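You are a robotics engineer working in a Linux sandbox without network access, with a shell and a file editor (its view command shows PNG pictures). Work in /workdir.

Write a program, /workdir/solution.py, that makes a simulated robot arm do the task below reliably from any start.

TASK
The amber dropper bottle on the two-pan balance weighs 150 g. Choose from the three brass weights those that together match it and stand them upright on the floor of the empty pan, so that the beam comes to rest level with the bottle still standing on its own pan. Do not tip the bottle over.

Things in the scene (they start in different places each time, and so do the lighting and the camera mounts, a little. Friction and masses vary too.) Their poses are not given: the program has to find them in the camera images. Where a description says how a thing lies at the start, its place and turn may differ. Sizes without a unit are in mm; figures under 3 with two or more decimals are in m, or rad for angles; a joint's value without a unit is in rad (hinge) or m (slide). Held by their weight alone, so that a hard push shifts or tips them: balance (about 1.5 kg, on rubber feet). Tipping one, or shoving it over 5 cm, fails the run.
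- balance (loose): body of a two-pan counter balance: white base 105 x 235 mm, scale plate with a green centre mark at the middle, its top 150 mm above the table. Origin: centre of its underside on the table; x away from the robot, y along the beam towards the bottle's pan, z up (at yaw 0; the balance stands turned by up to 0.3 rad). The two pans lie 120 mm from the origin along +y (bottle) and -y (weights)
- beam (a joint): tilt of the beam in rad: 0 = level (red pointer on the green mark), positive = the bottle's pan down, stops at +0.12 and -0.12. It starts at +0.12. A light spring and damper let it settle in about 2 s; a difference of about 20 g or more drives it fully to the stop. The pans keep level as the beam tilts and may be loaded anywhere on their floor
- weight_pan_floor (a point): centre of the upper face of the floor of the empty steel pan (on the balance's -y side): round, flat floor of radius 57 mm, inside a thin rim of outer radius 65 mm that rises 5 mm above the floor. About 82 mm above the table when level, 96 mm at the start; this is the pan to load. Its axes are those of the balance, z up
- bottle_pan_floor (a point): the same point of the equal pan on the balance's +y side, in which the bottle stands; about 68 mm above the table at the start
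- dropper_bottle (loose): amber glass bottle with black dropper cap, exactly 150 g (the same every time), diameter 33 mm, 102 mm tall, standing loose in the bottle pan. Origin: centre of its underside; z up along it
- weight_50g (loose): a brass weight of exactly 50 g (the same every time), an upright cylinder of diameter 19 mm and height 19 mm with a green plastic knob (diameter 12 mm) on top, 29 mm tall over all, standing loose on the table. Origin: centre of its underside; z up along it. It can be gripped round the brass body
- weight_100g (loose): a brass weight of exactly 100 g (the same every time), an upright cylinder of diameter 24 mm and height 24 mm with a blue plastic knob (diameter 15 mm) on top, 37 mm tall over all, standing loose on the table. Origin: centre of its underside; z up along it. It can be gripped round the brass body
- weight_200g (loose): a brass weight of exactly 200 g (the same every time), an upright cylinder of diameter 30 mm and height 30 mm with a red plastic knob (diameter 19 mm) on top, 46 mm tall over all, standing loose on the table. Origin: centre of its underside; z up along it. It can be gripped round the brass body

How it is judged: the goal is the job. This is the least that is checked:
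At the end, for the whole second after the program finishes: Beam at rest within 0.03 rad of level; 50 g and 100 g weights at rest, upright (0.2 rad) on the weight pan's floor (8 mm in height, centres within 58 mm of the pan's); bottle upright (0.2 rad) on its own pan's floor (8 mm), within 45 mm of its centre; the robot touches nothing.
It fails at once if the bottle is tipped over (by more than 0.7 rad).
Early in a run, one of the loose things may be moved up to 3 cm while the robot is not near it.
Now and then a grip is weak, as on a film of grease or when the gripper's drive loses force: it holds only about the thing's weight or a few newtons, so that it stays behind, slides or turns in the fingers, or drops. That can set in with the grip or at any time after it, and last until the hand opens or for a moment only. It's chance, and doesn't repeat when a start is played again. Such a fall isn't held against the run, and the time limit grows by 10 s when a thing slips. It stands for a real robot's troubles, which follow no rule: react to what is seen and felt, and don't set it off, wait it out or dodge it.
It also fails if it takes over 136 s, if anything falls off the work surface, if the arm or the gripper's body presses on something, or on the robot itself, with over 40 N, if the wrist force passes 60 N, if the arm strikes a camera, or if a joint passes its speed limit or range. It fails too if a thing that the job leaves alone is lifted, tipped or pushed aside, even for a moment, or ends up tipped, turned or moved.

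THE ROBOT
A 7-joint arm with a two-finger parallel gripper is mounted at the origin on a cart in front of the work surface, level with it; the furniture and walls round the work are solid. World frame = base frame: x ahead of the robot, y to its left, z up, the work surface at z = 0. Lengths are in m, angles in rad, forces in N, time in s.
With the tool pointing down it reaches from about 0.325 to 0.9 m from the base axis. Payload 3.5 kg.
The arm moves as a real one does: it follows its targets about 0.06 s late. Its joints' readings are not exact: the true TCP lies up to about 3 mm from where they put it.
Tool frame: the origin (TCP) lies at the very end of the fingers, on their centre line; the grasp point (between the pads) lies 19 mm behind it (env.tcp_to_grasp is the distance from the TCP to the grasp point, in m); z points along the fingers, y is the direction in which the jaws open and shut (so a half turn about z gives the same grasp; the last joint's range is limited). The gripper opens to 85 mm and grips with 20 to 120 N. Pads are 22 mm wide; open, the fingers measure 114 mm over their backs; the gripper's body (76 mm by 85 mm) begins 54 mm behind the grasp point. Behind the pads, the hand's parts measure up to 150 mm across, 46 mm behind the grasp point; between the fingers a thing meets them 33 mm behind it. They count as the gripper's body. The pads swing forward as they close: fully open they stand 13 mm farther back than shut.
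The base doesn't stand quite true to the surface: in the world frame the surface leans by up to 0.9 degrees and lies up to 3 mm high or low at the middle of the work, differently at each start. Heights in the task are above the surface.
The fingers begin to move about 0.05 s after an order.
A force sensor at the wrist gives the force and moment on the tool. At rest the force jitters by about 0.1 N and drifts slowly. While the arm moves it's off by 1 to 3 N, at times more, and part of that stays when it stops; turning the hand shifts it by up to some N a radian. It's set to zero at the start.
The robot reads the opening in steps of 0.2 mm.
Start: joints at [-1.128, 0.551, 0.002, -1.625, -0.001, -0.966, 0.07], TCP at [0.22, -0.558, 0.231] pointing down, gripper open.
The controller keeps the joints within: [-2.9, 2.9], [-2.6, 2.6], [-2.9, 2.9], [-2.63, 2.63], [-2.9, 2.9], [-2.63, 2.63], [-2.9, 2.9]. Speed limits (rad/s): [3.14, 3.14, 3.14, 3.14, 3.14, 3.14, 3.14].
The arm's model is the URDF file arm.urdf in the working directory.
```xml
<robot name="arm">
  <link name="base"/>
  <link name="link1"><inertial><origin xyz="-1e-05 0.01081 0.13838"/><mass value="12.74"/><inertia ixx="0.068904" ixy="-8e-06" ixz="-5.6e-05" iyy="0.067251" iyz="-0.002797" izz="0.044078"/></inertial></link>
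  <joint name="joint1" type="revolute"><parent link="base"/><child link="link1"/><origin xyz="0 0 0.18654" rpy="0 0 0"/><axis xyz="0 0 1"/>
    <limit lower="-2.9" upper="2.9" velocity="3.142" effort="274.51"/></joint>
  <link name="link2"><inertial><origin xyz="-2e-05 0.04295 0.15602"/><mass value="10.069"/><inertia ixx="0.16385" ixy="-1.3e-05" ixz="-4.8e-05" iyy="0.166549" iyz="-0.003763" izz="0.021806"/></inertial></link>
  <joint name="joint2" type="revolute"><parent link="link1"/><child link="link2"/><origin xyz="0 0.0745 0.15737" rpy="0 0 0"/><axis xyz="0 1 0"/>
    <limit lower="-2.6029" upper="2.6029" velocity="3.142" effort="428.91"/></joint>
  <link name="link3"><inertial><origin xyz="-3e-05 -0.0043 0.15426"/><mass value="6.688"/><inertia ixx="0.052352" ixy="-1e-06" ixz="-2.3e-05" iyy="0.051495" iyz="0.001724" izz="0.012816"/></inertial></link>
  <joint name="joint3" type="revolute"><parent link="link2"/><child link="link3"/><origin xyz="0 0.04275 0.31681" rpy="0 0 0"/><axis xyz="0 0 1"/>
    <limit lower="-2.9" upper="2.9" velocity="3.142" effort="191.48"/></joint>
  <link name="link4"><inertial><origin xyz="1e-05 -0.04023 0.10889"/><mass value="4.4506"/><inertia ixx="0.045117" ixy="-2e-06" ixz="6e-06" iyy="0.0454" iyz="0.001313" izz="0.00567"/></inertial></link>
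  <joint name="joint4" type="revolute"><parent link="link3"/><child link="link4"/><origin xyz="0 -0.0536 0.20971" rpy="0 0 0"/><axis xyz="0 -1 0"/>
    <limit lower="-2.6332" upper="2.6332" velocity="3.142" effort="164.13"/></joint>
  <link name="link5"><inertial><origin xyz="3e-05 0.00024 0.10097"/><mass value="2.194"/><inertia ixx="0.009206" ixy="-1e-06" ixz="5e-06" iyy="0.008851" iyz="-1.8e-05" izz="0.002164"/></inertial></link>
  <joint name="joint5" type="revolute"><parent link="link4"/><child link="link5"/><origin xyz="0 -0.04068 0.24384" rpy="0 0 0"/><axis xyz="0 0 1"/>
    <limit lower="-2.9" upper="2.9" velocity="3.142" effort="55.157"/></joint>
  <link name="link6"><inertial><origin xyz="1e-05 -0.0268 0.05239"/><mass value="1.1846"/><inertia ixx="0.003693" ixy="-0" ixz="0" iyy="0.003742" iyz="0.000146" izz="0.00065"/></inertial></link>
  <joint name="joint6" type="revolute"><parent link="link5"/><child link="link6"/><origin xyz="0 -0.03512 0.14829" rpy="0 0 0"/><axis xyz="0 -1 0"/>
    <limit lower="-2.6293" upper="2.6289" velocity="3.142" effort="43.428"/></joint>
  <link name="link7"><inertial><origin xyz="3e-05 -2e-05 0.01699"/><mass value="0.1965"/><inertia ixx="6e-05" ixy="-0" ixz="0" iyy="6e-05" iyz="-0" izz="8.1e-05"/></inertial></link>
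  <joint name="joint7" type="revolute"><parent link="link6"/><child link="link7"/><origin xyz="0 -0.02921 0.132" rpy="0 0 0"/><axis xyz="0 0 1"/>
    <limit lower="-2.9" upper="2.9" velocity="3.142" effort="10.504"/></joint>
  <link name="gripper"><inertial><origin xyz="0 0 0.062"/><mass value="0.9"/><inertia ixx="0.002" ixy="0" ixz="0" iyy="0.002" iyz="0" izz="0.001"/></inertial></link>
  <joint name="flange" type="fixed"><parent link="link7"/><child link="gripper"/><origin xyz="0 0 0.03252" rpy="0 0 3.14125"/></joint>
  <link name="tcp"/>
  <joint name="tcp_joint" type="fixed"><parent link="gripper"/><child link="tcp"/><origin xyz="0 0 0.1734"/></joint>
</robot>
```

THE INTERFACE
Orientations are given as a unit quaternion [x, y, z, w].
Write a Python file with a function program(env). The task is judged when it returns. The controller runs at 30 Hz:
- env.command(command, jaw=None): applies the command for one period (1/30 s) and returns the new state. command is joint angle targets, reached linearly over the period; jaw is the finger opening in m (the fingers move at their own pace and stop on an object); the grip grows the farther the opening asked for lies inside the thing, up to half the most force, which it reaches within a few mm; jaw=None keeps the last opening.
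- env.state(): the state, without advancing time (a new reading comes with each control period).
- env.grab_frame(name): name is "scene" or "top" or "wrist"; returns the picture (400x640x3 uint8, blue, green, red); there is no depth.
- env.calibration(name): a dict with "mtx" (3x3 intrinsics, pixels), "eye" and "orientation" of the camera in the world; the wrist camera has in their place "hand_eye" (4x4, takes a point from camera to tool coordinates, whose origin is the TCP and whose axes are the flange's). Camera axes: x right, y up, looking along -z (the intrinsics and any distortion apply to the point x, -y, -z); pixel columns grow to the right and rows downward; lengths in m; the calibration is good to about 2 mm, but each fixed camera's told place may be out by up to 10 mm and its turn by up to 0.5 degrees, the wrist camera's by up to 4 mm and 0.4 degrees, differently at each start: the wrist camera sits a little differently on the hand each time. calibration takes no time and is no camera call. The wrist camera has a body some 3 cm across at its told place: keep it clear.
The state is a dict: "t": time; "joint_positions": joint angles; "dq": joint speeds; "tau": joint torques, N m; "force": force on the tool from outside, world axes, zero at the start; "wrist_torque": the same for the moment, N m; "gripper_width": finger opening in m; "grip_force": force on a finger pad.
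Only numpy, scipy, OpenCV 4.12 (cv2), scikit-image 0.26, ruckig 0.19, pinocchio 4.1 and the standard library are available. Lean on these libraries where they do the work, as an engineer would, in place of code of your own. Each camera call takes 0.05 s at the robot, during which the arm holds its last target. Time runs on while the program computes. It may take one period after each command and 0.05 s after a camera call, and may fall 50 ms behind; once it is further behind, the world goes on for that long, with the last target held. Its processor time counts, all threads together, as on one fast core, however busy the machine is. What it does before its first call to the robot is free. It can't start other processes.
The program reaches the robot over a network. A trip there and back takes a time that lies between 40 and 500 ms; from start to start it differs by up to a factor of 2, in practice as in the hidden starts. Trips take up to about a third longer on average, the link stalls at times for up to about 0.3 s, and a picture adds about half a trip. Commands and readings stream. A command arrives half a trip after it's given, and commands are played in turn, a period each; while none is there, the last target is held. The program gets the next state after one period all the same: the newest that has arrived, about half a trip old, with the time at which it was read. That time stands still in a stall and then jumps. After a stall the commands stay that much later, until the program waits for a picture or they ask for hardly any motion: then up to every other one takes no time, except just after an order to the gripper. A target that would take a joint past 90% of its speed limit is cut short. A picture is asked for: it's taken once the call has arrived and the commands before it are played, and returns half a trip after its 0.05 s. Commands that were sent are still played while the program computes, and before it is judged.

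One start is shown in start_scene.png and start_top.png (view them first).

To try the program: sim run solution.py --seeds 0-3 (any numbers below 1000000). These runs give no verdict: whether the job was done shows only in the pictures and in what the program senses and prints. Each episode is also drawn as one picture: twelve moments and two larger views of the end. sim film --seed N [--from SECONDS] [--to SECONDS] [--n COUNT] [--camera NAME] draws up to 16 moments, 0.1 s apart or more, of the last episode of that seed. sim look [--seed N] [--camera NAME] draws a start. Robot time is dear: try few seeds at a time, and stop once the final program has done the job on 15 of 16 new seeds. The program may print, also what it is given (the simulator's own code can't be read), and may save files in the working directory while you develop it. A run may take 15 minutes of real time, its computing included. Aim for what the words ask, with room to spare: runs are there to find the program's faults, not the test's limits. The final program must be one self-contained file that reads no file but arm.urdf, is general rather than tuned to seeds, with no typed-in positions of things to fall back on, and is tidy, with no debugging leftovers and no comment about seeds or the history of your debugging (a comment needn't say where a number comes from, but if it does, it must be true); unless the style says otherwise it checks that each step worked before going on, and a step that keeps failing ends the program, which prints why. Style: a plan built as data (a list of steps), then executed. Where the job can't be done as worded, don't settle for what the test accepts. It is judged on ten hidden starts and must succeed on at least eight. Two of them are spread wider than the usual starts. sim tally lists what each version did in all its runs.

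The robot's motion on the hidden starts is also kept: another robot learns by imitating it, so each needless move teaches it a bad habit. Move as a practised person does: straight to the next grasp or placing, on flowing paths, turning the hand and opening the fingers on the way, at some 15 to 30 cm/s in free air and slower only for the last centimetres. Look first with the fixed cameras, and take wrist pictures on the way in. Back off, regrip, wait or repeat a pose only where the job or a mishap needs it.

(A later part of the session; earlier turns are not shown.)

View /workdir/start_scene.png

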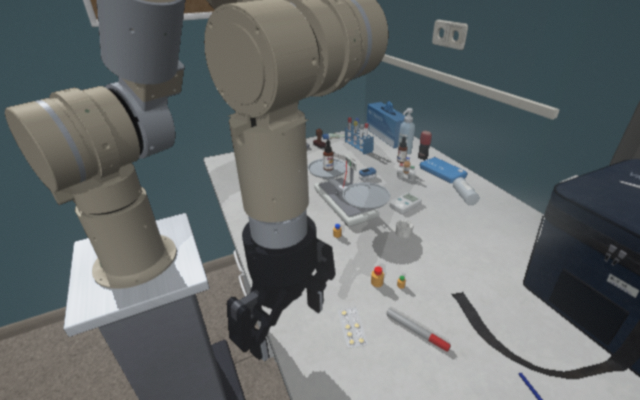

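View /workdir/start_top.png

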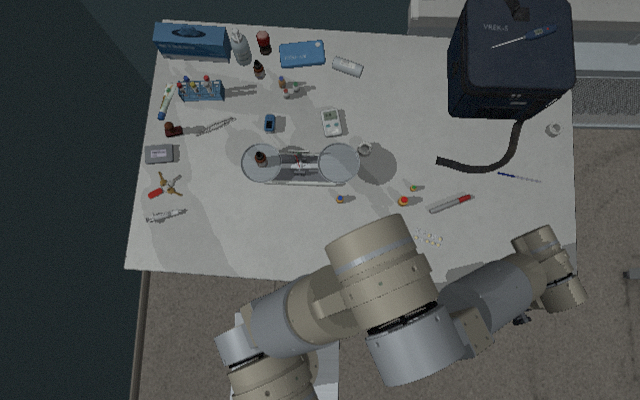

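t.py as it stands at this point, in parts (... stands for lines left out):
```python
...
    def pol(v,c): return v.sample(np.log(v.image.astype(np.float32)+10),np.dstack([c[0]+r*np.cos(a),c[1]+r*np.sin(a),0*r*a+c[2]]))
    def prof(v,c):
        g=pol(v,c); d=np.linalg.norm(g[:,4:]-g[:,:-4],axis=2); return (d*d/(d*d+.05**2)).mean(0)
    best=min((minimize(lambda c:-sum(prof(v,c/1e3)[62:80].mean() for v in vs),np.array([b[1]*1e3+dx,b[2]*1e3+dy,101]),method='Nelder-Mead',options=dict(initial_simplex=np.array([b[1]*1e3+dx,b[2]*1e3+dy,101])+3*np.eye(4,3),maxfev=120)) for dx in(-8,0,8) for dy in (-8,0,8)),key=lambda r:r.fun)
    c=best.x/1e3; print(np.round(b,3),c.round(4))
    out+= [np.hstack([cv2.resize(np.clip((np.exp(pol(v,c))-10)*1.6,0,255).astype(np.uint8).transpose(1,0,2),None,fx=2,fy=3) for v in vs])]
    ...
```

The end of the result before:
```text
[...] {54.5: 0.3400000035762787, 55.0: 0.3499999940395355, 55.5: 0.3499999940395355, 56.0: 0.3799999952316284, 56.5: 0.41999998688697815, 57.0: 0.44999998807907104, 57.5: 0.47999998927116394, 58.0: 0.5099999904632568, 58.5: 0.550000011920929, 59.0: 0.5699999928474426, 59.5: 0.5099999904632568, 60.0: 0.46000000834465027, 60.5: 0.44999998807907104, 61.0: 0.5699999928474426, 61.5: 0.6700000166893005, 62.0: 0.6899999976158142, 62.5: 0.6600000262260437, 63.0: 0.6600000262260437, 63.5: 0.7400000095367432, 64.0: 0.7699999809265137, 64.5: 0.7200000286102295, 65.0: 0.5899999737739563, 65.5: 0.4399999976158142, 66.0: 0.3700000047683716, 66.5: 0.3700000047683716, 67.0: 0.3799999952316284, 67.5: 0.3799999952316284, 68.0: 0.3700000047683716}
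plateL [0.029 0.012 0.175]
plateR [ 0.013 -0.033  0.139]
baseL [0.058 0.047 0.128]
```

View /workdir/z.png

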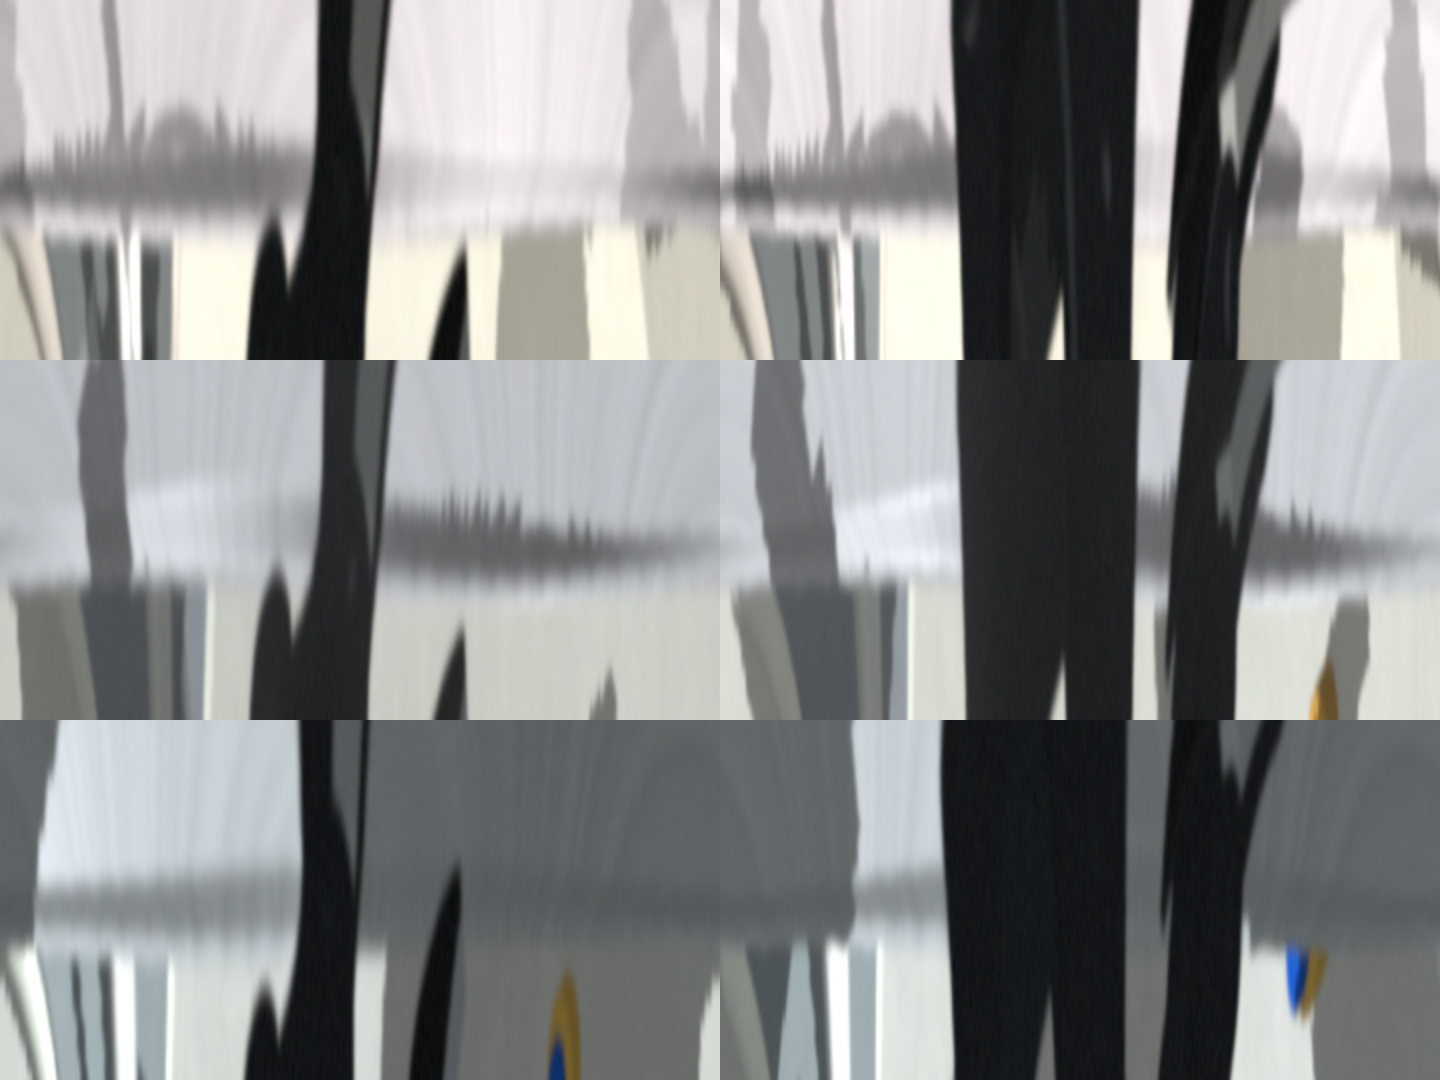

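```bash
cd /workdir; cat > solution.py <<'E'
"""Balance the dropper bottle by standing matching brass weights on the empty pan.

The fixed cameras give the layout; a wrist picture on the way in refines each grasp and
each placing. The job is a list of steps, rebuilt from what is known after a mishap.

A hand pose is the array [x, y, z, yaw, lean]: the TCP, the heading of the tool's x axis
(the camera's side) and the lean about the jaw axis (positive lowers the camera).
"""
from collections import Counter, deque, namedtuple
from dataclasses import dataclass
from itertools import combinations

import cv2
import numpy as np
import pinocchio as pin
from scipy.optimize import least_squares, minimize
from scipy.spatial.transform import Rotation

UP = np.array([0.0, 0.0, 1.0])
PERIOD = 1 / 30

BOTTLE_GRAMS = 150
PAN_RADIUS = 0.065
RIM_HEIGHT = 0.005
PAN_ARM = 0.119
PAN_RAISED, PAN_LEVEL, PAN_LOWERED = 0.096, 0.082, 0.068
BRASS_HUE = (20, 7)  # OpenCV hue: centre, tolerance

FREE_SPEED, NEAR_SPEED, TOUCH_SPEED = 0.28, 0.18, 0.05
TURN_SPEED = 1.3
REACH = 0.86
PAD_HALF_WIDTH = 0.011
JAW_MARGIN = 0.024  # opening beyond the weight's diameter when reaching for it
RELEASE_MARGIN = 0.018
TABLE_LOOK_HEIGHT, PAN_LOOK_HEIGHT, DETOUR_HEIGHT = 0.125, 0.175, 0.24
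PAN_DIP = 0.007  # the pan is eased down this far, so that the weight surely stands on it
BUMP_FORCE = 12.0
MAX_FAILURES = 4

# The hand as boxes in the tool frame, each reaching back to the wrist:
# centre x, half size x, half size y, share of the jaw opening added to that, front z.
HAND_BOXES = np.array([
    [0.000, 0.011, 0.0145, 0.5, 0.000],  # fingers
    [0.000, 0.018, 0.030, 0.5, -0.036],  # finger links
    [0.000, 0.020, 0.072, 0.0, -0.058],  # knuckles
    [0.000, 0.038, 0.043, 0.0, -0.072],  # body
    [0.062, 0.030, 0.045, 0.0, -0.120],  # camera
])


class StepFailed(Exception):
    """A step's check did not pass."""


def wrap(angle):
    return (angle + np.pi) % (2 * np.pi) - np.pi


def heading(angle):
    """Horizontal unit vector(s)."""
    return np.stack([np.cos(angle), np.sin(angle), np.zeros_like(angle)], axis=-1)


def azimuth(vector):
    return np.arctan2(vector[1], vector[0])


def flat_distance(a, b):
    return np.linalg.norm(a[..., :2] - b[..., :2], axis=-1)


def circle(count):
    return heading(np.linspace(0, 2 * np.pi, count, endpoint=False))


def hand_rotation(pose):
    """Rotation matrix of a hand pose, or of an array of them."""
    angles = np.stack([pose[..., 3], pose[..., 4], np.full(pose.shape[:-1], np.pi)], axis=-1)
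    return Rotation.from_euler("ZYX", angles).as_matrix()


def shifted(pose, offset):
    return pose + np.r_[offset, 0, 0]


def backed_off(pose, rise):
    """The pose moved back along the fingers until it is `rise` higher."""
    along = hand_rotation(pose)[:, 2]
    return shifted(pose, along * rise / along[2])


def look_pose(pose, height):
    """A pose on the way in to `pose` from which the camera sees past the fingers."""
    return shifted(backed_off(pose, height - pose[2]), -0.015 * heading(pose[3]))


# ---------------------------------------------------------------- things

@dataclass(eq=False)
class Weight:
    grams: int
    diameter: float  # also the height of the brass body
    knob_diameter: float
    height: float
    knob_hue: tuple
    base: np.ndarray = None  # centre of the underside; None while not known
    axis: np.ndarray = None

    @property
    def centre(self):
        return self.base + self.axis * self.diameter / 2

    @property
    def upright(self):
        return self.axis[2] > 0.9

    def outline(self):
        if not self.upright:
            return self.centre + 0.7 * self.height * circle(12) + UP * self.diameter / 2
        body = self.diameter * (circle(12) / 2 + UP)
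        knob = self.knob_diameter * circle(6) / 2 + self.height * UP
        return self.base + np.vstack([body, knob])


@dataclass
class Balance:
    pan: np.ndarray  # centre of the weight pan's floor
    yaw: float
    slack: float = 0.015  # how far the estimate may be out

    def carries(self, weight):
        return (weight.base is not None and weight.base[2] > PAN_LOWERED - 0.015
                and flat_distance(weight.base, self.pan) < PAN_RADIUS)

    def holds_upright(self, weight):
        return (self.carries(weight) and weight.upright
                and flat_distance(weight.base, self.pan) < 0.057 - weight.diameter / 2)

    def outline(self):
        """Points on the pans, base, scale plate and bottle."""
        def lid(half_x, half_y, z):
            x, y = half_x + self.slack, half_y + self.slack
            return np.mgrid[-x:x:5j, -y:y:11j, z:z:1j].reshape(3, -1).T

        rim = (PAN_RADIUS + self.slack) * circle(32) + RIM_HEIGHT * UP
        points = np.vstack([
            rim + [0, -PAN_ARM, self.pan[2]],
            rim + [0, PAN_ARM, PAN_LEVEL],
            lid(0.053, 0.118, 0.04),
            lid(0.03, 0.036, 0.15),
            0.04 * circle(12) + [0, PAN_ARM, PAN_LEVEL + 0.102]])
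        turn = Rotation.from_euler("z", self.yaw)
        return self.pan + turn.apply(points + [0, PAN_ARM, -self.pan[2]])


# ---------------------------------------------------------------- vision

class View:
    """A picture with its camera's pose."""

    def __init__(self, image, intrinsics, rotation, eye):
        self.image, self.intrinsics, self.eye = image, intrinsics, np.asarray(eye)
        self.rotation = rotation @ np.diag([1.0, -1.0, -1.0])
        self.hue, saturation, value = cv2.split(
            cv2.cvtColor(image, cv2.COLOR_BGR2HSV).astype(np.float32))
        self.vivid = np.clip((saturation - 70) / 30, 0, 1) * (saturation * value > 14 * 255)
        # Black pixels are the hand, which may hide anything.
        self.black = (value < 58) & (self.vivid < 0.5)

    def project(self, points):
        pixels = (points - self.eye) @ self.rotation @ self.intrinsics.T
        return pixels[..., :2] / pixels[..., 2:]

    def at_height(self, pixel, z):
        ray = self.rotation @ np.linalg.solve(self.intrinsics, [*pixel, 1])
        return self.eye + ray * (z - self.eye[2]) / ray[2]

    def pixels_per_metre(self, point):
        return self.intrinsics[0, 0] / ((point - self.eye) @ self.rotation[:, 2])

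    def log_colours(self, points):
        """Logarithmic colours at a 2-D array of world points."""
        pixels = self.project(points).astype(np.float32)
        return np.log(cv2.remap(self.image, pixels, None, cv2.INTER_LINEAR) + np.float32(10))

    def mask(self, hue):
        centre, tolerance = hue
        apart = np.abs(self.hue - centre)
        return self.vivid * (np.minimum(apart, 180 - apart) <= tolerance)


def plan_grid(centre, half_size, step):
    x, y = np.mgrid[-half_size:half_size:step, -half_size:half_size:step]
    return np.dstack([x + centre[0], y + centre[1], np.zeros_like(x)])


def plan_edges(view, grid):
    """Edges seen on a level grid, as complex numbers: strength below 1, doubled angle."""
    grey = cv2.cvtColor(view.log_colours(grid), cv2.COLOR_BGR2GRAY)
    along_x, along_y = np.gradient(cv2.GaussianBlur(grey, (0, 0), 0.8))
    edges = (along_x + 1j * along_y) ** 2
    return edges / (np.abs(edges) + 0.015 ** 2)


def rim_response(view, grid, floor_height):
    """How well a pan centred on each grid point explains the edges."""
    step = grid[1, 0, 0] - grid[0, 0, 0]
    ticks = np.arange(-round(0.072 / step), round(0.072 / step) + 1) * step
    offsets = ticks[:, None] + 1j * ticks
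    ring = np.exp(-0.5 * ((np.abs(offsets) - (PAN_RADIUS - 0.001)) / 0.002) ** 2)
    ring = ring / ring.sum() * np.exp(2j * np.angle(offsets))
    edges = plan_edges(view, grid + UP * (floor_height + RIM_HEIGHT))
    return cv2.filter2D(edges.real, -1, ring.real) + cv2.filter2D(edges.imag, -1, ring.imag)


def find_balance(view):
    """The unloaded balance, as the best pair of rims within reach; None if there is none."""
    step = 0.002
    grid = plan_grid((REACH / 2, 0), 0.55, step)
    raised, lowered = rim_response(view, grid, PAN_RAISED), rim_response(view, grid, PAN_LOWERED)
    matches = []
    for yaw in np.arange(-0.6, 0.6, 0.01):
        cells = np.round(2 * PAN_ARM * heading(yaw + np.pi / 2)[:2] / step).astype(int)
        score = raised + np.roll(lowered, -cells, (0, 1))
        cell = np.unravel_index(score.argmax(), score.shape)
        matches.append((score[cell], yaw, cell))
    score, yaw, cell = max(matches)
    return Balance(grid[cell] + UP * PAN_RAISED, yaw) if score > 0.7 else None


def find_clutter(view, weights):
    """Points on the edges of whatever else lies round the weights."""
    found = [weight.base for weight in weights if weight.base is not None]
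    points = np.empty((0, 3))
    for base in found:
        grid = plan_grid(base, 0.081, 0.003) + 0.015 * UP
        points = np.vstack([points, grid[np.abs(plan_edges(view, grid)) > 0.93]])
    for base in found:
        points = points[flat_distance(points, base) > 0.03]
    return points[::4]


def fit_pan(view, guess):
    """The centre of the pan's floor, from its rim in a close view; None if poorly seen."""
    # Edges are expected at the rim's outside, lip and slope, and not between or beyond.
    radii = np.array([0.0672, 0.065, 0.0627, 0.0612, 0.0595])
    votes = np.array([-1.4, 1.0, 0.8, -0.7, 0.3])
    spokes = circle(120)[:, None]
    probes = np.hstack([spokes * (radii + side)[:, None] for side in (-0.0005, 0.0005)])

    def misfit(floor):
        inner, outer = np.hsplit(view.log_colours(floor + UP * RIM_HEIGHT + probes), 2)
        contrast = ((outer - inner) ** 2).sum(axis=2)
        return -(contrast / (contrast + 0.05 ** 2)).mean(axis=0) @ votes

    def refine(floor):
        options = dict(initial_simplex=floor + np.eye(4, 3) * [0.0015, 0.0015, 0.003],
                       xatol=2e-4, fatol=0.01, maxfev=60)
        return minimize(misfit, floor, method="Nelder-Mead", options=options)

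    grid = plan_grid(guess, 0.126, 0.0015)
    near = flat_distance(grid, guess) < 0.055
    fits = []
    for height in np.arange(PAN_LOWERED - 0.004, PAN_RAISED + 0.01, 0.006):
        response = rim_response(view, grid, height) * near
        fits.append(refine(grid[np.unravel_index(response.argmax(), near.shape)] + UP * height))
    best = min(fits, key=lambda fit: fit.fun)
    return best.x if best.fun < -0.4 else None


class Silhouette:
    """Matches a weight's two cylinders to the colours round one place in a view."""

    def __init__(self, view, weight, masks, centre):
        self.view, self.weight = view, weight
        half = 1.2 * weight.height * view.pixels_per_metre(centre) + 2
        size = view.black.shape[::-1]
        (left, top), (right, bottom) = (
            np.clip(view.project(centre) + side, 0, size).astype(int) for side in (-half, half))
        self.stride = max(1, round(half / 30))
        window = np.s_[top:bottom:self.stride, left:right:self.stride]
        self.pixels = np.mgrid[window][::-1].reshape(2, -1).astype(np.float32)
        self.seen = np.array([mask[window].ravel() for mask in masks])
        self.visible = ~view.black[window].ravel()

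    def draw(self, base, axis):
        """The brass and the knob coverage of each pixel."""
        weight = self.weight
        ring = circle(24) @ pin.Quaternion.FromTwoVectors(UP, axis).matrix().T / 2
        foot, head = self.view.project(np.array([base, base + axis * weight.height]))
        normals = heading(azimuth(head - foot) + np.arange(24) * np.pi / 12)[:, :2]
        reach = normals.astype(np.float32) @ self.pixels

        def cylinder(diameter, *ends):
            rims = self.view.project(np.vstack([base + axis * end + diameter * ring for end in ends]))
            hull = (normals @ rims.T).max(axis=1, keepdims=True).astype(np.float32)
            return np.clip(0.5 - (reach - hull).max(axis=0) / (1.5 * self.stride), 0, 1)

        body = cylinder(weight.diameter, 0, weight.diameter)
        knob = cylinder(weight.knob_diameter, 1.1 * weight.diameter, weight.height)
        if (self.view.eye - base) @ axis > weight.diameter:
            body = body * (1 - knob)
        else:
            knob = knob * (1 - body)
        return np.array([body, knob]) * self.visible

    def fit(self, pose_of, spreads):
        """Fit pose_of(parameters) -> (base, axis), each parameter being about 0 +- its spread.

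        Returns the overlap with the picture (0 to 1), the base and the axis.
        """
        def residuals(scaled):
            drawn = self.draw(*pose_of((scaled - 1) * spreads))
            return np.r_[(drawn - self.seen).ravel(), 2 * (scaled - 1)]

        scaled = least_squares(residuals, np.ones(len(spreads)), diff_step=0.01,
                               ftol=0.003, max_nfev=20).x
        base, axis = pose_of((scaled - 1) * spreads)
        drawn = self.draw(base, axis)
        overlaps = np.minimum(drawn, self.seen).sum(1) / (np.maximum(drawn, self.seen).sum(1) + 1)
        return np.sqrt(overlaps.prod()), base, axis


def fit_resting(view, weight, masks, knob_pixel, brass_pixel, floor, lying):
    """Fit the weight standing or lying on a floor at the given height."""
    knob_middle = (weight.diameter + weight.height) / 2
    if lying:
        knob, brass = (view.at_height(pixel, floor + weight.diameter / 2)
                       for pixel in (knob_pixel, brass_pixel))
        axis = heading(azimuth(knob - brass))
    else:
        knob, axis = view.at_height(knob_pixel, floor + knob_middle), UP

    def pose_of(change):
        turned = heading(azimuth(axis) + change[2]) if lying else UP
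        return knob + [change[0], change[1], 0] - turned * knob_middle, turned

    silhouette = Silhouette(view, weight, masks, knob - axis * weight.diameter / 2)
    return silhouette.fit(pose_of, [0.01, 0.01, 1.0] if lying else [0.01, 0.01])


def find_weight(view, weight, balance, least_overlap):
    """The weight's (base, axis), standing or lying on the table or the pan; None if unseen."""
    masks = brass, knob = view.mask(BRASS_HUE), view.mask(weight.knob_hue)
    _, _, stats, centroids = cv2.connectedComponentsWithStats((knob > 0.5).astype(np.uint8))
    best, best_overlap = None, least_overlap
    for area, pixel in zip(stats[1:, cv2.CC_STAT_AREA], centroids[1:]):
        if area < 3:
            continue
        place = view.at_height(pixel, weight.height)
        size = weight.knob_diameter * view.pixels_per_metre(place)
        if size < 0 or np.hypot(*place[:2]) > REACH or not 0.15 < area / size ** 2 < 6:
            continue
        patch = cv2.getRectSubPix(brass, (int(5 * area ** 0.5) | 1,) * 2, tuple(pixel))
        moments = cv2.moments(patch)
        if moments["m00"] < 0.3 * area:
            continue
        brass_pixel = pixel + np.array([moments["m10"], moments["m01"]]) / moments["m00"]
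        brass_pixel -= len(patch) // 2
        floors = [0.0]
        over_pan = view.at_height(pixel, balance.pan[2] + weight.diameter)
        if flat_distance(over_pan, balance.pan) < PAN_RADIUS - balance.slack:
            floors.append(balance.pan[2])
        for lying in (False, True):
            if best_overlap > 0.85:
                break
            for floor in floors:
                overlap, *pose = fit_resting(view, weight, masks, pixel, brass_pixel, floor, lying)
                if overlap > best_overlap + 0.03 * lying:
                    best, best_overlap = pose, overlap
    return best


def fit_held(view, weight, hand, base, axis):
    """The (base, axis) of a weight that may have slid or turned between the pads, or None."""
    masks = view.mask(BRASS_HUE), view.mask(weight.knob_hue)
    centre = base + axis * weight.diameter / 2
    jaw_axis = hand.rotation[:, 1]
    directions = np.array([np.cross(jaw_axis, UP), jaw_axis, UP])
    silhouette = Silhouette(view, weight, masks, centre)

    def fit_from(turn, sideways):
        def pose_of(change):
            turned = pin.exp3(jaw_axis * (turn + change[3])) @ axis
            return centre + change[:3] @ directions - turned * weight.diameter / 2, turned
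        return silhouette.fit(pose_of, [sideways, 0.004, 0.008, 0.3])

    fits = [fit_from(0.0, 0.0005)]
    if fits[0][0] < 0.8:
        fits += [fit_from(turn, 0.004) for turn in (-1.2, -0.5, 0.5, 1.2)]
    overlap, *pose = max(fits, key=lambda fit: fit[0])
    return pose if overlap > 0.55 else None


# ---------------------------------------------------------------- robot

class Arm:
    """Smooth Cartesian moves, the gripper and the cameras."""

    def __init__(self, env):
        self.model = pin.buildModelFromUrdf("arm.urdf")
        self.data = self.model.createData()
        self.tcp = self.model.getFrameId("tcp")
        self.env = env
        self.state = env.state()
        self.joints = np.array(self.state["joint_positions"])
        self.jaw = self.state["gripper_width"]
        hand = self.hand()
        self.pose = np.r_[hand.translation, azimuth(hand.rotation[:, 0]), 0.0]

    def forward(self, joints):
        pin.framesForwardKinematics(self.model, self.data, joints)
        return self.data.oMf[self.tcp].copy()

    def hand(self):
        return self.forward(self.joints)

    def inverse(self, pose, joints):
        """Joint angles near `joints` for a hand pose, the upper arm unrolled; None if out of range."""
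        rotation = hand_rotation(pose)
        for _ in range(30):
            hand = self.forward(joints)
            error = np.r_[pose[:3] - hand.translation, pin.log3(rotation @ hand.rotation.T)]
            if np.abs(error).max() < 1e-5:
                return joints if (np.abs(joints) < self.model.upperPositionLimit - 0.04).all() else None
            jacobian = pin.computeFrameJacobian(
                self.model, self.data, joints, self.tcp, pin.LOCAL_WORLD_ALIGNED)
            jacobian[:, 2] = 0
            change = jacobian.T @ np.linalg.solve(jacobian @ jacobian.T + 1e-5 * np.eye(6), error)
            joints = joints + change / max(1.0, 2 * np.abs(change).max())
        return None

    def reaches(self, *poses):
        """Whether the poses are in range and away from the straight wrist."""
        joints = self.joints
        for pose in poses:
            joints = self.inverse(pose, joints)
            if joints is None or joints[5] * np.sign(self.joints[5]) < 0.25:
                return False
        return True

    def tick(self):
        self.state = self.env.command(self.joints, self.jaw)

    def wait(self, seconds):
        for _ in range(round(seconds / PERIOD)):
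            self.tick()

    def move(self, legs, trouble=lambda: None):
        """Flow through (pose, speed) legs; brake and fail on a bump or when trouble() names one."""
        path, start = deque(), self.pose
        for goal, speed in legs:
            seconds = max(np.linalg.norm((goal - start)[:3]) / speed,
                          np.linalg.norm((goal - start)[3:]) / TURN_SPEED)
            path.extend(np.linspace(start, goal, int(seconds / PERIOD) + 2)[1:])
            start = goal
        # A moving average rounds the corners and ramps the speed.
        window = np.hanning(17)[1:-1]
        recent = deque([self.pose] * len(window), maxlen=len(window))
        rest_force, problem = self.state["force"], None
        while path or np.ptp(recent, axis=0).any():
            recent.append(path.popleft() if path else recent[-1])
            pose = np.average(recent, axis=0, weights=window)
            joints = self.inverse(pose, self.joints)
            if joints is None:
                raise StepFailed("the path leaves the arm's range")
            self.pose, self.joints = pose, joints
            self.tick()
            if np.linalg.norm(self.state["force"] - rest_force) > BUMP_FORCE and (
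                    np.linalg.norm(self.state["force"]) > np.linalg.norm(rest_force)):
                problem = "the hand bumped into something"
            problem = problem or trouble()
            if problem:
                path.clear()
        if problem:
            raise StepFailed(problem)

    def close(self, jaw):
        """Close the fingers and wait until they have stopped."""
        opening, self.jaw = self.jaw, jaw
        widths = deque(maxlen=3)
        for _ in range(round(2.5 / PERIOD)):
            read_at = self.state["t"]
            self.tick()
            if self.state["t"] > read_at:
                widths.append(self.state["gripper_width"])
                if len(widths) == 3 and max(widths) < opening - 0.005 and np.ptp(widths) < 0.0005:
                    return

    def view(self, camera):
        image = self.env.grab_frame(camera)
        self.state = self.env.state()
        calibration = self.env.calibration(camera)
        if camera == "wrist":
            mount = self.hand().homogeneous @ calibration["hand_eye"]
            return View(image, calibration["mtx"], mount[:3, :3], mount[:3, 3])
        rotation = Rotation.from_quat(calibration["orientation"]).as_matrix()
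        return View(image, calibration["mtx"], rotation, calibration["eye"])


def clearance(poses, jaw, points):
    """For each hand pose, the distance from the hand to the nearest point (negative inside)."""
    local = ((points - poses[:, None, :3]) @ hand_rotation(poses)).astype(np.float32)
    x, y, z = local[..., 0].copy(), np.abs(local[..., 1]), local[..., 2].copy()
    gaps = [np.maximum(np.maximum(np.abs(x - centre) - half_x, y - half_y - share * float(jaw)),
                       z - front).min(axis=1, initial=1.0)
            for centre, half_x, half_y, share, front in HAND_BOXES.tolist()]
    return np.min(gaps, axis=0)


def unwound(yaw, place):
    """The same heading, within the last joint's range for a hand at that place."""
    return azimuth(place) + wrap(yaw - azimuth(place))


def grasp_poses(weight, yaw):
    """Grasps round the brass body from which the weight can be stood upright."""
    if weight.upright:
        yaws, leans = (grid.ravel() for grid in np.meshgrid(
            yaw + np.radians(np.arange(-180, 180, 10)), np.radians(np.arange(-40, 41, 10))))
        # The pads' lower corners stay a third of the way up the body.
        tips = weight.base + UP * (0.004 + 0.2 * weight.diameter)
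        tips = tips + PAD_HALF_WIDTH * np.abs(np.sin(leans))[:, None] * UP
        tips -= 0.006 * np.sin(leans)[:, None] * heading(yaws)
    else:
        # Reach in at 45 degrees over the knob: the opposite lean then stands the weight up.
        yaws = azimuth(weight.axis) + np.array([0, np.pi])
        leans = np.array([1, -1]) * np.pi / 4
        inset = 0.004 + PAD_HALF_WIDTH * np.sin(np.pi / 4)
        tips = np.tile(weight.base + weight.axis * inset + UP * (inset - weight.diameter / 2), (2, 1))
    return np.column_stack([tips, unwound(yaws, weight.base), leans])


# ---------------------------------------------------------------- the job

Step = namedtuple("Step", "action subject")


class Job:
    """What is known about the scene, and the steps that act on it."""

    def __init__(self, env):
        self.weights = [Weight(200, 0.030, 0.019, 0.046, knob_hue=(0, 8)),
                        Weight(100, 0.024, 0.015, 0.037, knob_hue=(111, 10)),
                        Weight(50, 0.019, 0.012, 0.029, knob_hue=(64, 20))]
        self.chosen = next(group for count in (1, 2, 3)
                           for group in combinations(self.weights, count)
                           if sum(weight.grams for weight in group) == BOTTLE_GRAMS)
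        self.arm = Arm(env)
        self.balance = None
        self.clutter = None
        self.held = None  # the weight in the hand
        self.grip = None  # its base and axis in the tool frame

    def plan(self):
        """The steps that remain. Weights that have been seen go first, the heavier first."""
        if self.balance is None:
            return [Step(self.survey, self.weights)]
        pending = [weight for weight in self.chosen if not self.balance.holds_upright(weight)]
        pending.sort(key=lambda weight: (weight is not self.held, weight.base is None))
        steps = []
        for weight in pending:
            fetch = [] if weight is self.held else [self.locate, self.approach, self.grasp]
            steps += [Step(action, weight)
                      for action in fetch + [self.carry, self.set_down, self.withdraw]]
        return steps + [Step(self.confirm_level, self.chosen)]

    # Looking

    def note_weights(self, view, weights, least_overlap):
        """Update the poses of those weights that show in the view, and return them."""
        seen = []
        for weight in weights:
            pose = weight is not self.held and find_weight(view, weight, self.balance, least_overlap)
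            if pose:
                weight.base, weight.axis = pose
                seen.append(weight)
        return seen

    def look_for_missing(self, view):
        self.note_weights(view, [weight for weight in self.weights if weight.base is None], 0.4)

    def look_closely(self, need_pan):
        """Refine the pan and the weights in a wrist picture; return it and the weights seen."""
        view = self.arm.view("wrist")
        near = flat_distance(self.arm.pose, self.balance.pan) < 0.2
        if need_pan or (near and self.balance.slack):
            pan = fit_pan(view, self.balance.pan)
            if pan is not None:
                self.balance.pan, self.balance.slack = pan, 0.0
            elif need_pan:
                raise StepFailed("the pan's rim does not show")
        return view, self.note_weights(view, self.weights, 0.62)

    # Choosing poses and paths

    def obstacles(self, but):
        return np.vstack([self.balance.outline()] + [
            weight.outline() for weight in self.weights
            if weight is not but and weight.base is not None])

    def best_pose(self, poses, weight, jaw, extra_cost):
        """The reachable pose with room round the hand that needs the least turning."""
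        room = clearance(poses, jaw, self.obstacles(weight))
        swing = azimuth(poses[0]) - azimuth(self.arm.pose)
        cost = (extra_cost + 120 * np.maximum(0.018 - room, 0) + 400 * np.maximum(0.008 - room, 0)
                + 0.5 * np.abs(poses[:, 3] - self.arm.pose[3] - swing)
                + 0.2 * np.abs(poses[:, 3] - azimuth(poses[0])))
        for index in np.argsort(cost):
            pose = poses[index]
            if room[index] > 0 and self.arm.reaches(look_pose(pose, PAN_LOOK_HEIGHT), pose):
                return pose
        raise StepFailed(f"there is no room for the hand at the {weight.grams} g weight")

    def choose_grasp(self, weight):
        swing = azimuth(weight.base) - azimuth(self.arm.pose)
        poses = grasp_poses(weight, self.arm.pose[3] + swing)
        jaw = weight.diameter + JAW_MARGIN
        clutter = self.clutter[flat_distance(self.clutter, weight.base) < 0.07]
        cost = (1.2 * np.abs(poses[:, 4]) + 0.8 * np.abs(poses[:, 4] - self.arm.pose[4])
                + 40 * np.clip(0.012 - clearance(poses, jaw, clutter), 0, 0.018))
        return self.best_pose(poses, weight, jaw, cost)

    def choose_placing(self, weight):
        """The hand pose that stands the held weight on a free spot of the pan."""
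        balance = self.balance
        others = [other for other in self.weights if balance.carries(other)]
        # The spots lie to the pan's outer side, clear of the scale plate.
        spots = balance.pan + 0.024 * heading(balance.yaw - np.array([0.4, np.pi / 2, np.pi - 0.4]))
        spot = max(spots, key=lambda at: min((flat_distance(at, o.centre) for o in others), default=0))
        base, axis = self.grip
        lean = np.clip(np.arctan2(-axis[0], -axis[2]), -0.9, 0.9)
        swing = azimuth(spot) - azimuth(self.arm.pose)
        yaws = unwound(self.arm.pose[3] + swing + np.radians(np.arange(-180, 180, 10)), spot)
        poses = np.array([[*spot, yaw, lean] for yaw in yaws])
        poses[:, :3] -= hand_rotation(poses) @ base
        return self.best_pose(poses, weight, weight.diameter + RELEASE_MARGIN, 0.0)

    def route(self, goal, weight):
        """Legs to the goal that first back out as little as keeps the hand and its load clear."""
        start, points = self.arm.pose, self.obstacles(weight)
        least = 0.04 if self.held else 0.0
        for rise in np.arange(max(least - start[2], 0.0), DETOUR_HEIGHT - start[2], 0.02):
            via = backed_off(start, rise)
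            room = clearance(np.linspace(via, goal, 25), self.arm.jaw, points + 0.012 * UP)
            if room.min() > min(0.022, room[-1] - 0.002) and via[2] > 0.04:
                return [(via, NEAR_SPEED), (goal, FREE_SPEED)]
        return [(backed_off(start, max(DETOUR_HEIGHT - start[2], 0.0)), NEAR_SPEED),
                (shifted(goal, UP * max(DETOUR_HEIGHT - goal[2], 0.0)), FREE_SPEED),
                (goal, FREE_SPEED)]

    def descend(self, goal, slow_for, trouble=lambda: None):
        """Line up above the goal, and slow down for the last stretch."""
        above = self.arm.pose[2] - goal[2]
        self.arm.move([(backed_off(goal, min(0.06, max(above, slow_for))), NEAR_SPEED),
                       (backed_off(goal, slow_for), NEAR_SPEED), (goal, TOUCH_SPEED)], trouble)

    def dropped(self):
        """Name the trouble if the held weight has left the fingers."""
        weight = self.held
        if weight and self.arm.state["gripper_width"] < weight.knob_diameter - 0.003:
            self.held = None
            return f"the {weight.grams} g weight slipped out of the fingers"
        return None

    # Steps

    def survey(self, weights):
        """Find the layout with the fixed cameras."""
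        top = self.arm.view("top")
        self.balance = find_balance(top)
        if self.balance is None:
            raise StepFailed("the balance does not show in the top camera")
        self.look_for_missing(top)
        self.clutter = find_clutter(top, weights)
        if any(weight.base is None for weight in weights):
            self.look_for_missing(self.arm.view("scene"))

    def locate(self, weight):
        """If the weight's place is not known, search for it, from other sides if need be."""
        sides = [None, -np.pi / 2, -np.pi, 0.0]
        for side in sides if weight.base is None else []:
            if side is not None:
                place = self.balance.pan + 0.12 * heading(self.balance.yaw + side)
                place *= max(1.0, 0.38 / np.hypot(*place[:2]))
                self.arm.move(self.route(np.r_[place[:2], DETOUR_HEIGHT, azimuth(place), 0], weight))
            self.look_closely(need_pan=False)
            for camera in ("scene", "top"):
                if weight.base is None:
                    self.look_for_missing(self.arm.view(camera))
            if weight.base is not None:
                break
        if weight.base is None:
            raise StepFailed(f"no camera shows the {weight.grams} g weight")

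    def approach(self, weight):
        """Come in over the weight, setting the fingers on the way, and see where it is."""
        height = PAN_LOOK_HEIGHT if self.balance.carries(weight) else TABLE_LOOK_HEIGHT
        self.arm.jaw = weight.diameter + JAW_MARGIN
        self.arm.move(self.route(look_pose(self.choose_grasp(weight), height), weight))
        _, seen = self.look_closely(need_pan=False)
        if weight not in seen:
            weight.base = None
            raise StepFailed(f"the {weight.grams} g weight is not where it was seen")

    def grasp(self, weight):
        base, axis, goal = weight.base, weight.axis, self.choose_grasp(weight)
        self.descend(goal, slow_for=0.012)
        self.arm.close(weight.knob_diameter - 0.006)
        width = self.arm.state["gripper_width"]
        if abs(width - weight.diameter) > 0.003:
            self.arm.jaw = weight.diameter + JAW_MARGIN
            self.arm.wait(0.3)
            raise StepFailed(f"the fingers stopped at {width * 1000:.0f} mm, off the brass body")
        hand = self.arm.hand()
        self.held, self.grip = weight, (hand.actInv(base), hand.rotation.T @ axis)
        weight.base = None

    def carry(self, weight):
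        """Bring the weight over the pan; see where the pan is and how the weight sits."""
        goal = look_pose(self.choose_placing(weight), PAN_LOOK_HEIGHT)
        self.arm.move(self.route(goal, weight), self.dropped)
        view, _ = self.look_closely(need_pan=True)
        hand = self.arm.hand()
        base, axis = hand.act(self.grip[0]), hand.rotation @ self.grip[1]
        pose = fit_held(view, weight, hand, base, axis)
        problem = self.dropped()
        if problem or pose is None:
            raise StepFailed(problem or f"the {weight.grams} g weight does not show in the hand")
        if pose[1] @ axis < np.cos(0.12):
            axis = pose[1]
        self.grip = hand.actInv(pose[0]), hand.rotation.T @ axis

    def set_down(self, weight):
        """Stand the weight on the pan; with the last one, ease the pan down to level."""
        last = all(other is weight or self.balance.carries(other) for other in self.chosen)
        dip = PAN_RAISED - PAN_LEVEL if last else PAN_DIP
        self.descend(shifted(self.choose_placing(weight), -dip * UP), dip + 0.01, self.dropped)
        self.arm.jaw = weight.diameter + RELEASE_MARGIN
        self.held = None
        self.arm.wait(0.3)

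    def withdraw(self, weight):
        """Lift the hand clear and see that the weight stands on the pan."""
        start = self.arm.pose
        self.arm.move([(backed_off(start, 0.055), NEAR_SPEED),
                       (look_pose(start, PAN_LOOK_HEIGHT), NEAR_SPEED)])
        self.look_closely(need_pan=True)
        if not self.balance.holds_upright(weight):
            raise StepFailed(f"the {weight.grams} g weight does not stand on the pan")

    def confirm_level(self, weights):
        """Check that the loaded pan has come to the height of the level beam."""
        if abs(self.balance.pan[2] - PAN_LEVEL) > 0.009:
            _, seen = self.look_closely(need_pan=True)
            for weight in set(weights) - set(seen):
                weight.base = None
            raise StepFailed("the beam is not level")


def program(env):
    cv2.setNumThreads(1)
    job = Job(env)
    failures = Counter()
    steps = deque()
    while True:
        steps = steps or deque(job.plan())
        action, subject = steps.popleft()
        try:
            action(subject)
        except StepFailed as failure:
            print(f"{action.__name__}: {failure}")
            failures[action] += 1
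            if failures[action] >= MAX_FAILURES:
                print(f"Giving up: {action.__name__} keeps failing.")
                return
            steps.clear()
        else:
            if action == job.confirm_level:
                print("The weights stand on the pan and the beam is level.")
                return
E
cat > t.py <<'E'
import solution as S, core, numpy as np,pickle,glob,time,cv2
from solution import *
cv2.setNumThreads(1)
def mk(r):
    c=r[2]
    if r[0]=='wrist':
        T=core.fk(r[3]['joint_positions']).homogeneous@c['hand_eye']; return View(r[1],c['mtx'],T[:3,:3],T[:3,3])
    return View(r[1],c['mtx'],Rotation.from_quat(c['orientation']).as_matrix(),c['eye'])
W=[Weight(200, 0.030, 0.019, 0.046,(0, 8)),Weight(100, 0.024, 0.015, 0.037,(111, 10)),Weight(50, 0.019, 0.012, 0.029,(64, 20))]
L=[];fr=S.fit_resting
def f2(*a):
    r=fr(*a);L.append(('L' if a[-1] else 'U')+('p' if a[-2] else '')+'%.2f'%r[0]);return r
S.fit_resting=f2
mn=S.minimize;P=[]
def m2(*a,**k):
    r=mn(*a,**k);P.append('%.0f:%.2f'%(r.x[2]*1e3,-r.fun));return r
S.minimize=m2
def show(v,b,n):
    t=time.process_time();o=[]
    for w in W:
        L.clear();p=find_weight(v,w,b,.4);o.append(f"{w.grams} {p and (p[0]*1e3).round(1)} {' '.join(L)}")
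    print(n,' | '.join(o),'%.2fs'%(time.process_time()-t))
if __name__=='__main__':
  for f in sorted(glob.glob('data/p_*')):
    rec=pickle.load(open(f,'rb')); b=find_balance(mk(rec[0]));print(b)
    for r in rec:
        v=mk(r);show(v,b,r[0])
        if r[0]=='wrist': P.clear();t=time.process_time();print('   pan',fit_pan(v,b.pan),P,'%.2f'%(time.process_time()-t))
  for s in [0]+list(range(7,42)):
    v=mk(('top',cv2.imread(f'looks/top_{s}.png'),rec[0][2]));show(v,find_balance(v),s)
E
OMP_NUM_THREADS=1 OPENBLAS_NUM_THREADS=1 python3 t.py
```

```text
Balance(pan=array([0.596, 0.03 , 0.096]), yaw=np.float64(-0.23999999999999966), slack=0.015)
top 200 [ 582.7 -227.9    0. ] U0.00 L0.37 U0.24 L0.14 U0.08 L0.11 U0.70 L0.42 U0.00 L0.24 | 100 [ 544.3 -348.3   -0. ] U0.63 L0.43 | 50 None  0.16s
scene 200 [ 584.  -210.9    0. ] U0.72 L0.44 | 100 [ 545.9 -332.3   -0. ] U0.61 L0.44 | 50 [ 433.2 -278.7    0. ] U0.58 L0.56 0.09s
wrist 200 [ 580.5 -215.1    0. ] U0.82 L0.49 | 100 [ 542.2 -339.3   -0. ] U0.81 L0.35 | 50 [ 429.  -283.7   -0. ] U0.79 L0.49 0.09s
   pan None ['64:0.04', '69:0.04', '79:0.03', '85:0.04', '88:0.05', '97:0.04', '99:0.05'] 0.12
wrist 200 [ 575.3 -224.5   -0. ] U0.87 | 100 None  | 50 None  0.02s
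   pan [0.58988077 0.04177709 0.10027663] ['71:0.14', '75:0.64', '75:0.65', '83:0.14', '89:0.50', '100:0.37', '100:0.67'] 0.14
wrist 200 None  | 100 None  | 50 None  0.01s
   pan [0.59006837 0.04101943 0.10026094] ['64:0.12', '73:0.20', '82:0.22', '82:0.16', '88:0.30', '95:0.25', '100:0.65'] 0.14
top 200 [ 582.8 -228.1    0. ] U0.00 L0.37 U0.31 L0.14 U0.68 L0.42 | 100 [ 530.8 -357.6   -0. ] U0.66 L0.44 | 50 [ 435.8 -294.2    0. ] U0.50 L0.32 0.08s
scene 200 [ 583.3 -211.3    0. ] U0.03 L0.14 U0.73 L0.43 | 100 [ 532.1 -342.1   -0. ] U0.67 L0.48 | 50 [ 436.6 -278.     0. ] U0.50 L0.42 0.06s
Balance(pan=array([ 0.608, -0.15 ,  0.096]), yaw=np.float64(0.020000000000000573), slack=0.015)
top 200 [ 467.1 -261.4    0. ] U0.00 L0.32 U0.00 L0.16 U0.68 L0.40 | 100 [ 624.5 -256.8   -0. ] U0.61 L0.43 | 50 None U0.39 L0.31 0.06s
scene 200 [ 471.5 -249.9    0. ] U0.80 L0.42 | 100 [ 632.2 -243.9   -0. ] U0.68 L0.48 | 50 [ 499.9 -386.8    0. ] U0.67 L0.47 0.08s
wrist 200 [ 466.6 -246.     0. ] U0.82 L0.47 | 100 [ 626.2 -241.     0. ] U0.82 L0.49 | 50 [ 493.2 -387.3   -0. ] U0.77 L0.49 0.07s
   pan None ['66:0.13', '72:0.12', '82:0.07', '88:0.18', '93:0.20', '94:0.28', '100:0.37'] 0.13
wrist 200 [ 463.3 -248.3    0. ] U0.85 L0.49 | 100 [ 621.9 -244.3   -0. ] U0.75 L0.44 | 50 [ 470.3 -399.3    0. ] U0.72 L0.53 0.09s
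   pan [ 0.60747001 -0.13736987  0.09794321] ['62:0.25', '72:0.57', '73:0.62', '86:0.39', '88:0.61', '98:1.02', '99:0.98'] 0.14
wrist 200 None  | 100 [ 621.5 -245.7    0. ] U0.79 L0.48 | 50 None  0.03s
   pan [ 0.60713043 -0.13795931  0.09956646] ['66:0.10', '74:0.11', '77:0.41', '82:0.37', '88:0.46', '99:0.75', '100:0.77'] 0.14
top 200 [ 467.2 -261.2    0. ] U0.00 L0.33 U0.12 L0.08 U0.00 L0.25 U0.67 L0.40 | 100 [ 624.6 -256.6   -0. ] U0.61 L0.42 | 50 None U0.27 L0.22 0.10s
scene 200 [ 473.5 -248.8    0. ] U0.03 L0.13 U0.78 L0.47 | 100 [ 632.2 -243.9   -0. ] U0.69 L0.48 | 50 [ 481.  -396.2    0. ] U0.69 L0.50 0.09s
Balance(pan=array([ 0.494, -0.146,  0.096]), yaw=np.float64(-0.2999999999999997), slack=0.015)
top 200 [ 541.3 -249.3    0. ] U0.67 L0.37 U0.00 L0.25 | 100 [ 481.8 -238.2   -0. ] U0.49 L0.35 | 50 [ 423.1 -161.9    0. ] U0.57 L0.35 0.06s
scene 200 [ 541.9 -239.9    0. ] U0.61 L0.39 | 100 [ 480.8 -228.1   -0. ] U0.69 L0.45 | 50 None  0.04s
wrist 200 [ 533.7 -243.5    0. ] U0.65 L0.28 | 100 [ 472.4 -232.8   -0. ] U0.72 L0.44 | 50 None  0.05s
   pan [ 0.48048342 -0.13849494  0.09088149] ['67:0.11', '70:0.08', '79:0.11', '85:0.21', '88:0.44', '91:0.50', '102:0.34'] 0.14
wrist 200 [ 533.7 -245.4   -0. ] U0.69 L0.41 U0.26 L0.29 | 100 [ 473.3 -234.9   -0. ] U0.78 L0.45 U0.00 L0.23 | 50 [556.6 182.6   0. ] U0.41 L0.00 0.21s
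   pan [ 0.48477845 -0.1422314   0.09724133] ['66:-0.01', '75:0.53', '75:0.52', '86:0.45', '87:0.42', '97:0.76', '98:0.76'] 0.14
wrist 200 [ 533.5 -247.     0. ] U0.78 L0.48 | 100 None U0.20 L0.19 | 50 None  0.09s
   pan [ 0.48435045 -0.14380439  0.09802652] ['64:0.15', '71:0.26', '78:0.25', '81:0.22', '84:0.17', '98:0.70', '101:0.60'] 0.16
top 200 [ 541.3 -248.9    0. ] U0.12 L0.07 U0.65 L0.38 U0.00 L0.01 | 100 [ 481.8 -238.2   -0. ] U0.48 L0.35 | 50 [ 431.8 -148.6    0. ] U0.51 L0.33 0.11s
scene 200 [ 540.6 -241.4    0. ] U0.62 L0.36 | 100 [ 480.7 -228.2   -0. ] U0.65 L0.43 | 50 None  0.05s
0 200 [ 541.3 -249.2    0. ] U0.67 L0.38 U0.00 L0.24 | 100 [ 481.8 -238.1   -0. ] U0.48 L0.35 | 50 [ 422.9 -161.7    0. ] U0.52 L0.32 0.06s
7 200 [ 643.1 -199.1   -0. ] U0.18 L0.18 U0.69 L0.42 U0.00 L0.24 | 100 [ 553.1 -115.2   -0. ] U0.59 L0.38 | 50 None  0.07s
8 200 [ 570.6 -297.5    0. ] U0.00 L0.38 U0.66 L0.40 U0.13 L0.12 U0.00 L0.18 | 100 [ 623.4 -202.4   -0. ] U0.00 L0.00 U0.61 L0.40 | 50 None  0.08s
9 200 [ 591.7 -382.8    0. ] U0.07 L0.06 U0.71 L0.45 U0.00 L0.25 U0.16 L0.08 U0.15 L0.09 | 100 [ 625.7 -299.4   -0. ] U0.65 L0.41 | 50 None  0.10s
10 200 [ 591.8 -360.7    0. ] U0.69 L0.43 U0.00 L0.22 | 100 [ 589.  -206.1   -0. ] U0.57 L0.38 | 50 None  0.08s
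11 200 [ 545.6 -277.1    0. ] U0.00 L0.32 U0.10 L0.07 U0.13 L0.06 U0.65 L0.42 U0.00 L0.18 | 100 None  | 50 [ 523.3 -137.7    0. ] U0.54 L0.36 0.12s
12 200 [ 582.2 -247.5    0. ] U0.58 L0.37 U0.00 L0.23 | 100 [ 548.6 -315.6   -0. ] U0.56 L0.34 | 50 None  0.09s
13 200 [ 664.3 -250.7    0. ] U0.65 L0.39 U0.00 L0.23 | 100 [ 492.7 -224.8   -0. ] U0.54 L0.32 | 50 [ 613.7 -328.     0. ] U0.49 L0.34 0.06s
14 200 None U0.00 L0.31 U0.00 L0.25 | 100 [ 564.2 -186.2   -0. ] U0.61 L0.35 | 50 [ 515.2 -205.4    0. ] U0.45 L0.36 0.07s
15 200 [ 523.5 -181.7    0. ] U0.00 L0.18 U0.51 L0.33 | 100 [ 568.3 -420.3   -0. ] U0.43 L0.31 | 50 None  0.05s
16 200 [ 598.9 -237.2    0. ] U0.53 L0.14 U0.00 L0.23 | 100 [ 463.7 -251.5   -0. ] U0.45 L0.30 | 50 [ 639.2 -271.6    0. ] U0.43 L0.32 0.06s
17 200 [ 573.8 -264.4    0. ] U0.54 L0.33 U0.00 L0.17 | 100 [ 638.1 -262.3   -0. ] U0.58 L0.37 | 50 None  0.04s
18 200 [ 562.5 -217.1    0. ] U0.66 L0.41 U0.00 L0.23 | 100 [ 531.3 -429.2   -0. ] U0.59 L0.40 | 50 None  0.09s
19 200 [ 517.5 -363.8    0. ] U0.00 L0.25 U0.68 L0.42 U0.00 L0.18 | 100 [ 616.8 -300.2    0. ] U0.57 L0.38 | 50 None  0.07s
20 200 [ 487.2 -221.9    0. ] U0.08 L0.12 U0.00 L0.24 U0.67 L0.39 | 100 [ 643.2 -215.4   -0. ] U0.59 L0.41 | 50 None U0.36 L0.29 0.11s
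21 200 [ 473.1 -100.4    0. ] U0.00 L0.17 U0.61 L0.32 | 100 [ 539.3 -312.7   -0. ] U0.56 L0.37 | 50 [ 520.9 -168.3    0. ] U0.42 L0.29 0.04s
22 200 [ 551.  -288.9    0. ] U0.00 L0.31 U0.62 L0.38 U0.00 L0.25 | 100 [ 468.6 -227.3   -0. ] U0.56 L0.35 | 50 [ 501.1 -363.2    0. ] U0.57 L0.38 0.07s
23 200 [ 599.4 -189.2    0. ] U0.68 L0.42 U0.00 L0.24 | 100 [ 557.6 -305.5   -0. ] U0.61 L0.42 | 50 None  0.05s
24 200 None U0.00 L0.23 | 100 [ 548.6 -202.5   -0. ] U0.49 L0.29 | 50 [ 472.7 -403.6    0. ] U0.45 L0.31 0.05s
25 200 [ 677.8 -257.8    0. ] U0.63 L0.38 U0.00 L0.19 | 100 [ 563.4 -388.    -0. ] U0.54 L0.36 | 50 [ 478.4 -241.7    0. ] U0.46 L0.32 0.05s
26 200 None U0.08 L0.06 U0.00 L0.19 U0.37 L0.25 | 100 [ 543.8 -148.5   -0. ] U0.56 L0.34 | 50 [ 597.6 -351.3    0. ] U0.49 L0.34 0.06s
27 200 [ 533.4 -116.4    0. ] U0.20 L0.12 U0.00 L0.25 U0.64 L0.39 | 100 None U0.16 L0.11 | 50 [ 610.7 -294.2    0. ] U0.52 L0.37 0.10s
28 200 [ 468.2 -108.9    0. ] U0.21 L0.10 U0.00 L0.20 U0.67 L0.39 | 100 [ 656.5 -170.4   -0. ] U0.63 L0.41 | 50 [ 542.6 -180.1    0. ] U0.52 L0.35 0.07s
29 200 [ 541.1 -143.2    0. ] U0.00 L0.32 U0.65 L0.38 U0.00 L0.24 | 100 [ 637.4 -158.1   -0. ] U0.59 L0.40 | 50 [ 480.8 -352.9    0. ] U0.52 L0.35 0.07s
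30 200 [ 528.1 -283.9   -0. ] U0.00 L0.24 U0.66 L0.39 | 100 [ 541.4 -146.2   -0. ] U0.54 L0.34 | 50 [ 546.6 -201.2    0. ] U0.48 L0.32 0.06s
31 200 [ 569.5 -255.1    0. ] U0.17 L0.13 U0.62 L0.38 U0.00 L0.23 | 100 None  | 50 [ 531.7 -203.4    0. ] U0.47 L0.34 0.12s
32 200 [ 484.7 -270.2    0. ] U0.00 L0.32 U0.00 L0.23 U0.64 L0.38 | 100 [ 563.4 -306.2   -0. ] U0.60 L0.38 | 50 [ 563.3 -191.2    0. ] U0.50 L0.34 0.11s
33 200 [ 553.4 -200.7    0. ] U0.00 L0.28 U0.12 L0.14 U0.64 L0.41 U0.00 L0.22 | 100 [ 461.3 -342.8   -0. ] U0.61 L0.38 | 50 [ 476.5 -262.2    0. ] U0.53 L0.37 0.13s
34 200 None U0.00 L0.15 | 100 [ 527.2 -291.5   -0. ] U0.50 L0.32 | 50 [ 487.4 -236.9    0. ] U0.48 L0.30 0.06s
35 200 None U0.00 L0.23 | 100 [ 510.3 -251.8   -0. ] U0.56 L0.35 | 50 [ 498.6 -308.     0. ] U0.48 L0.31 0.09s
36 200 [ 429.  -397.6    0. ] U0.00 L0.28 U0.00 L0.22 U0.69 L0.41 | 100 [ 620.1 -151.2   -0. ] U0.58 L0.36 | 50 [ 526.2 -313.6    0. ] U0.50 L0.35 0.10s
37 200 None U0.00 L0.35 U0.07 L0.07 U0.00 L0.19 | 100 [ 609.6 -214.1   -0. ] U0.58 L0.36 | 50 [ 527.4 -239.7    0. ] U0.51 L0.35 0.10s
38 200 None U0.00 L0.23 U0.30 L0.20 | 100 [ 477.6 -234.5   -0. ] U0.59 L0.36 | 50 [ 598.7 -200.1    0. ] U0.51 L0.37 0.13s
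39 200 [ 605.6 -330.2    0. ] U0.69 L0.41 U0.00 L0.24 | 100 [ 526.5 -340.1   -0. ] U0.62 L0.38 | 50 None  0.08s
40 200 [ 433.6 -274.2    0. ] U0.00 L0.21 U0.66 L0.37 | 100 [ 442.5 -358.7   -0. ] U0.58 L0.35 | 50 [ 523.9 -286.6    0. ] U0.51 L0.34 0.10s
41 200 [ 596.7 -204.6    0. ] U0.64 L0.39 U0.00 L0.24 | 100 [ 526.4 -321.4   -0. ] U0.60 L0.39 | 50 [ 489.8 -181.8    0. ] U0.51 L0.33 0.10s
```

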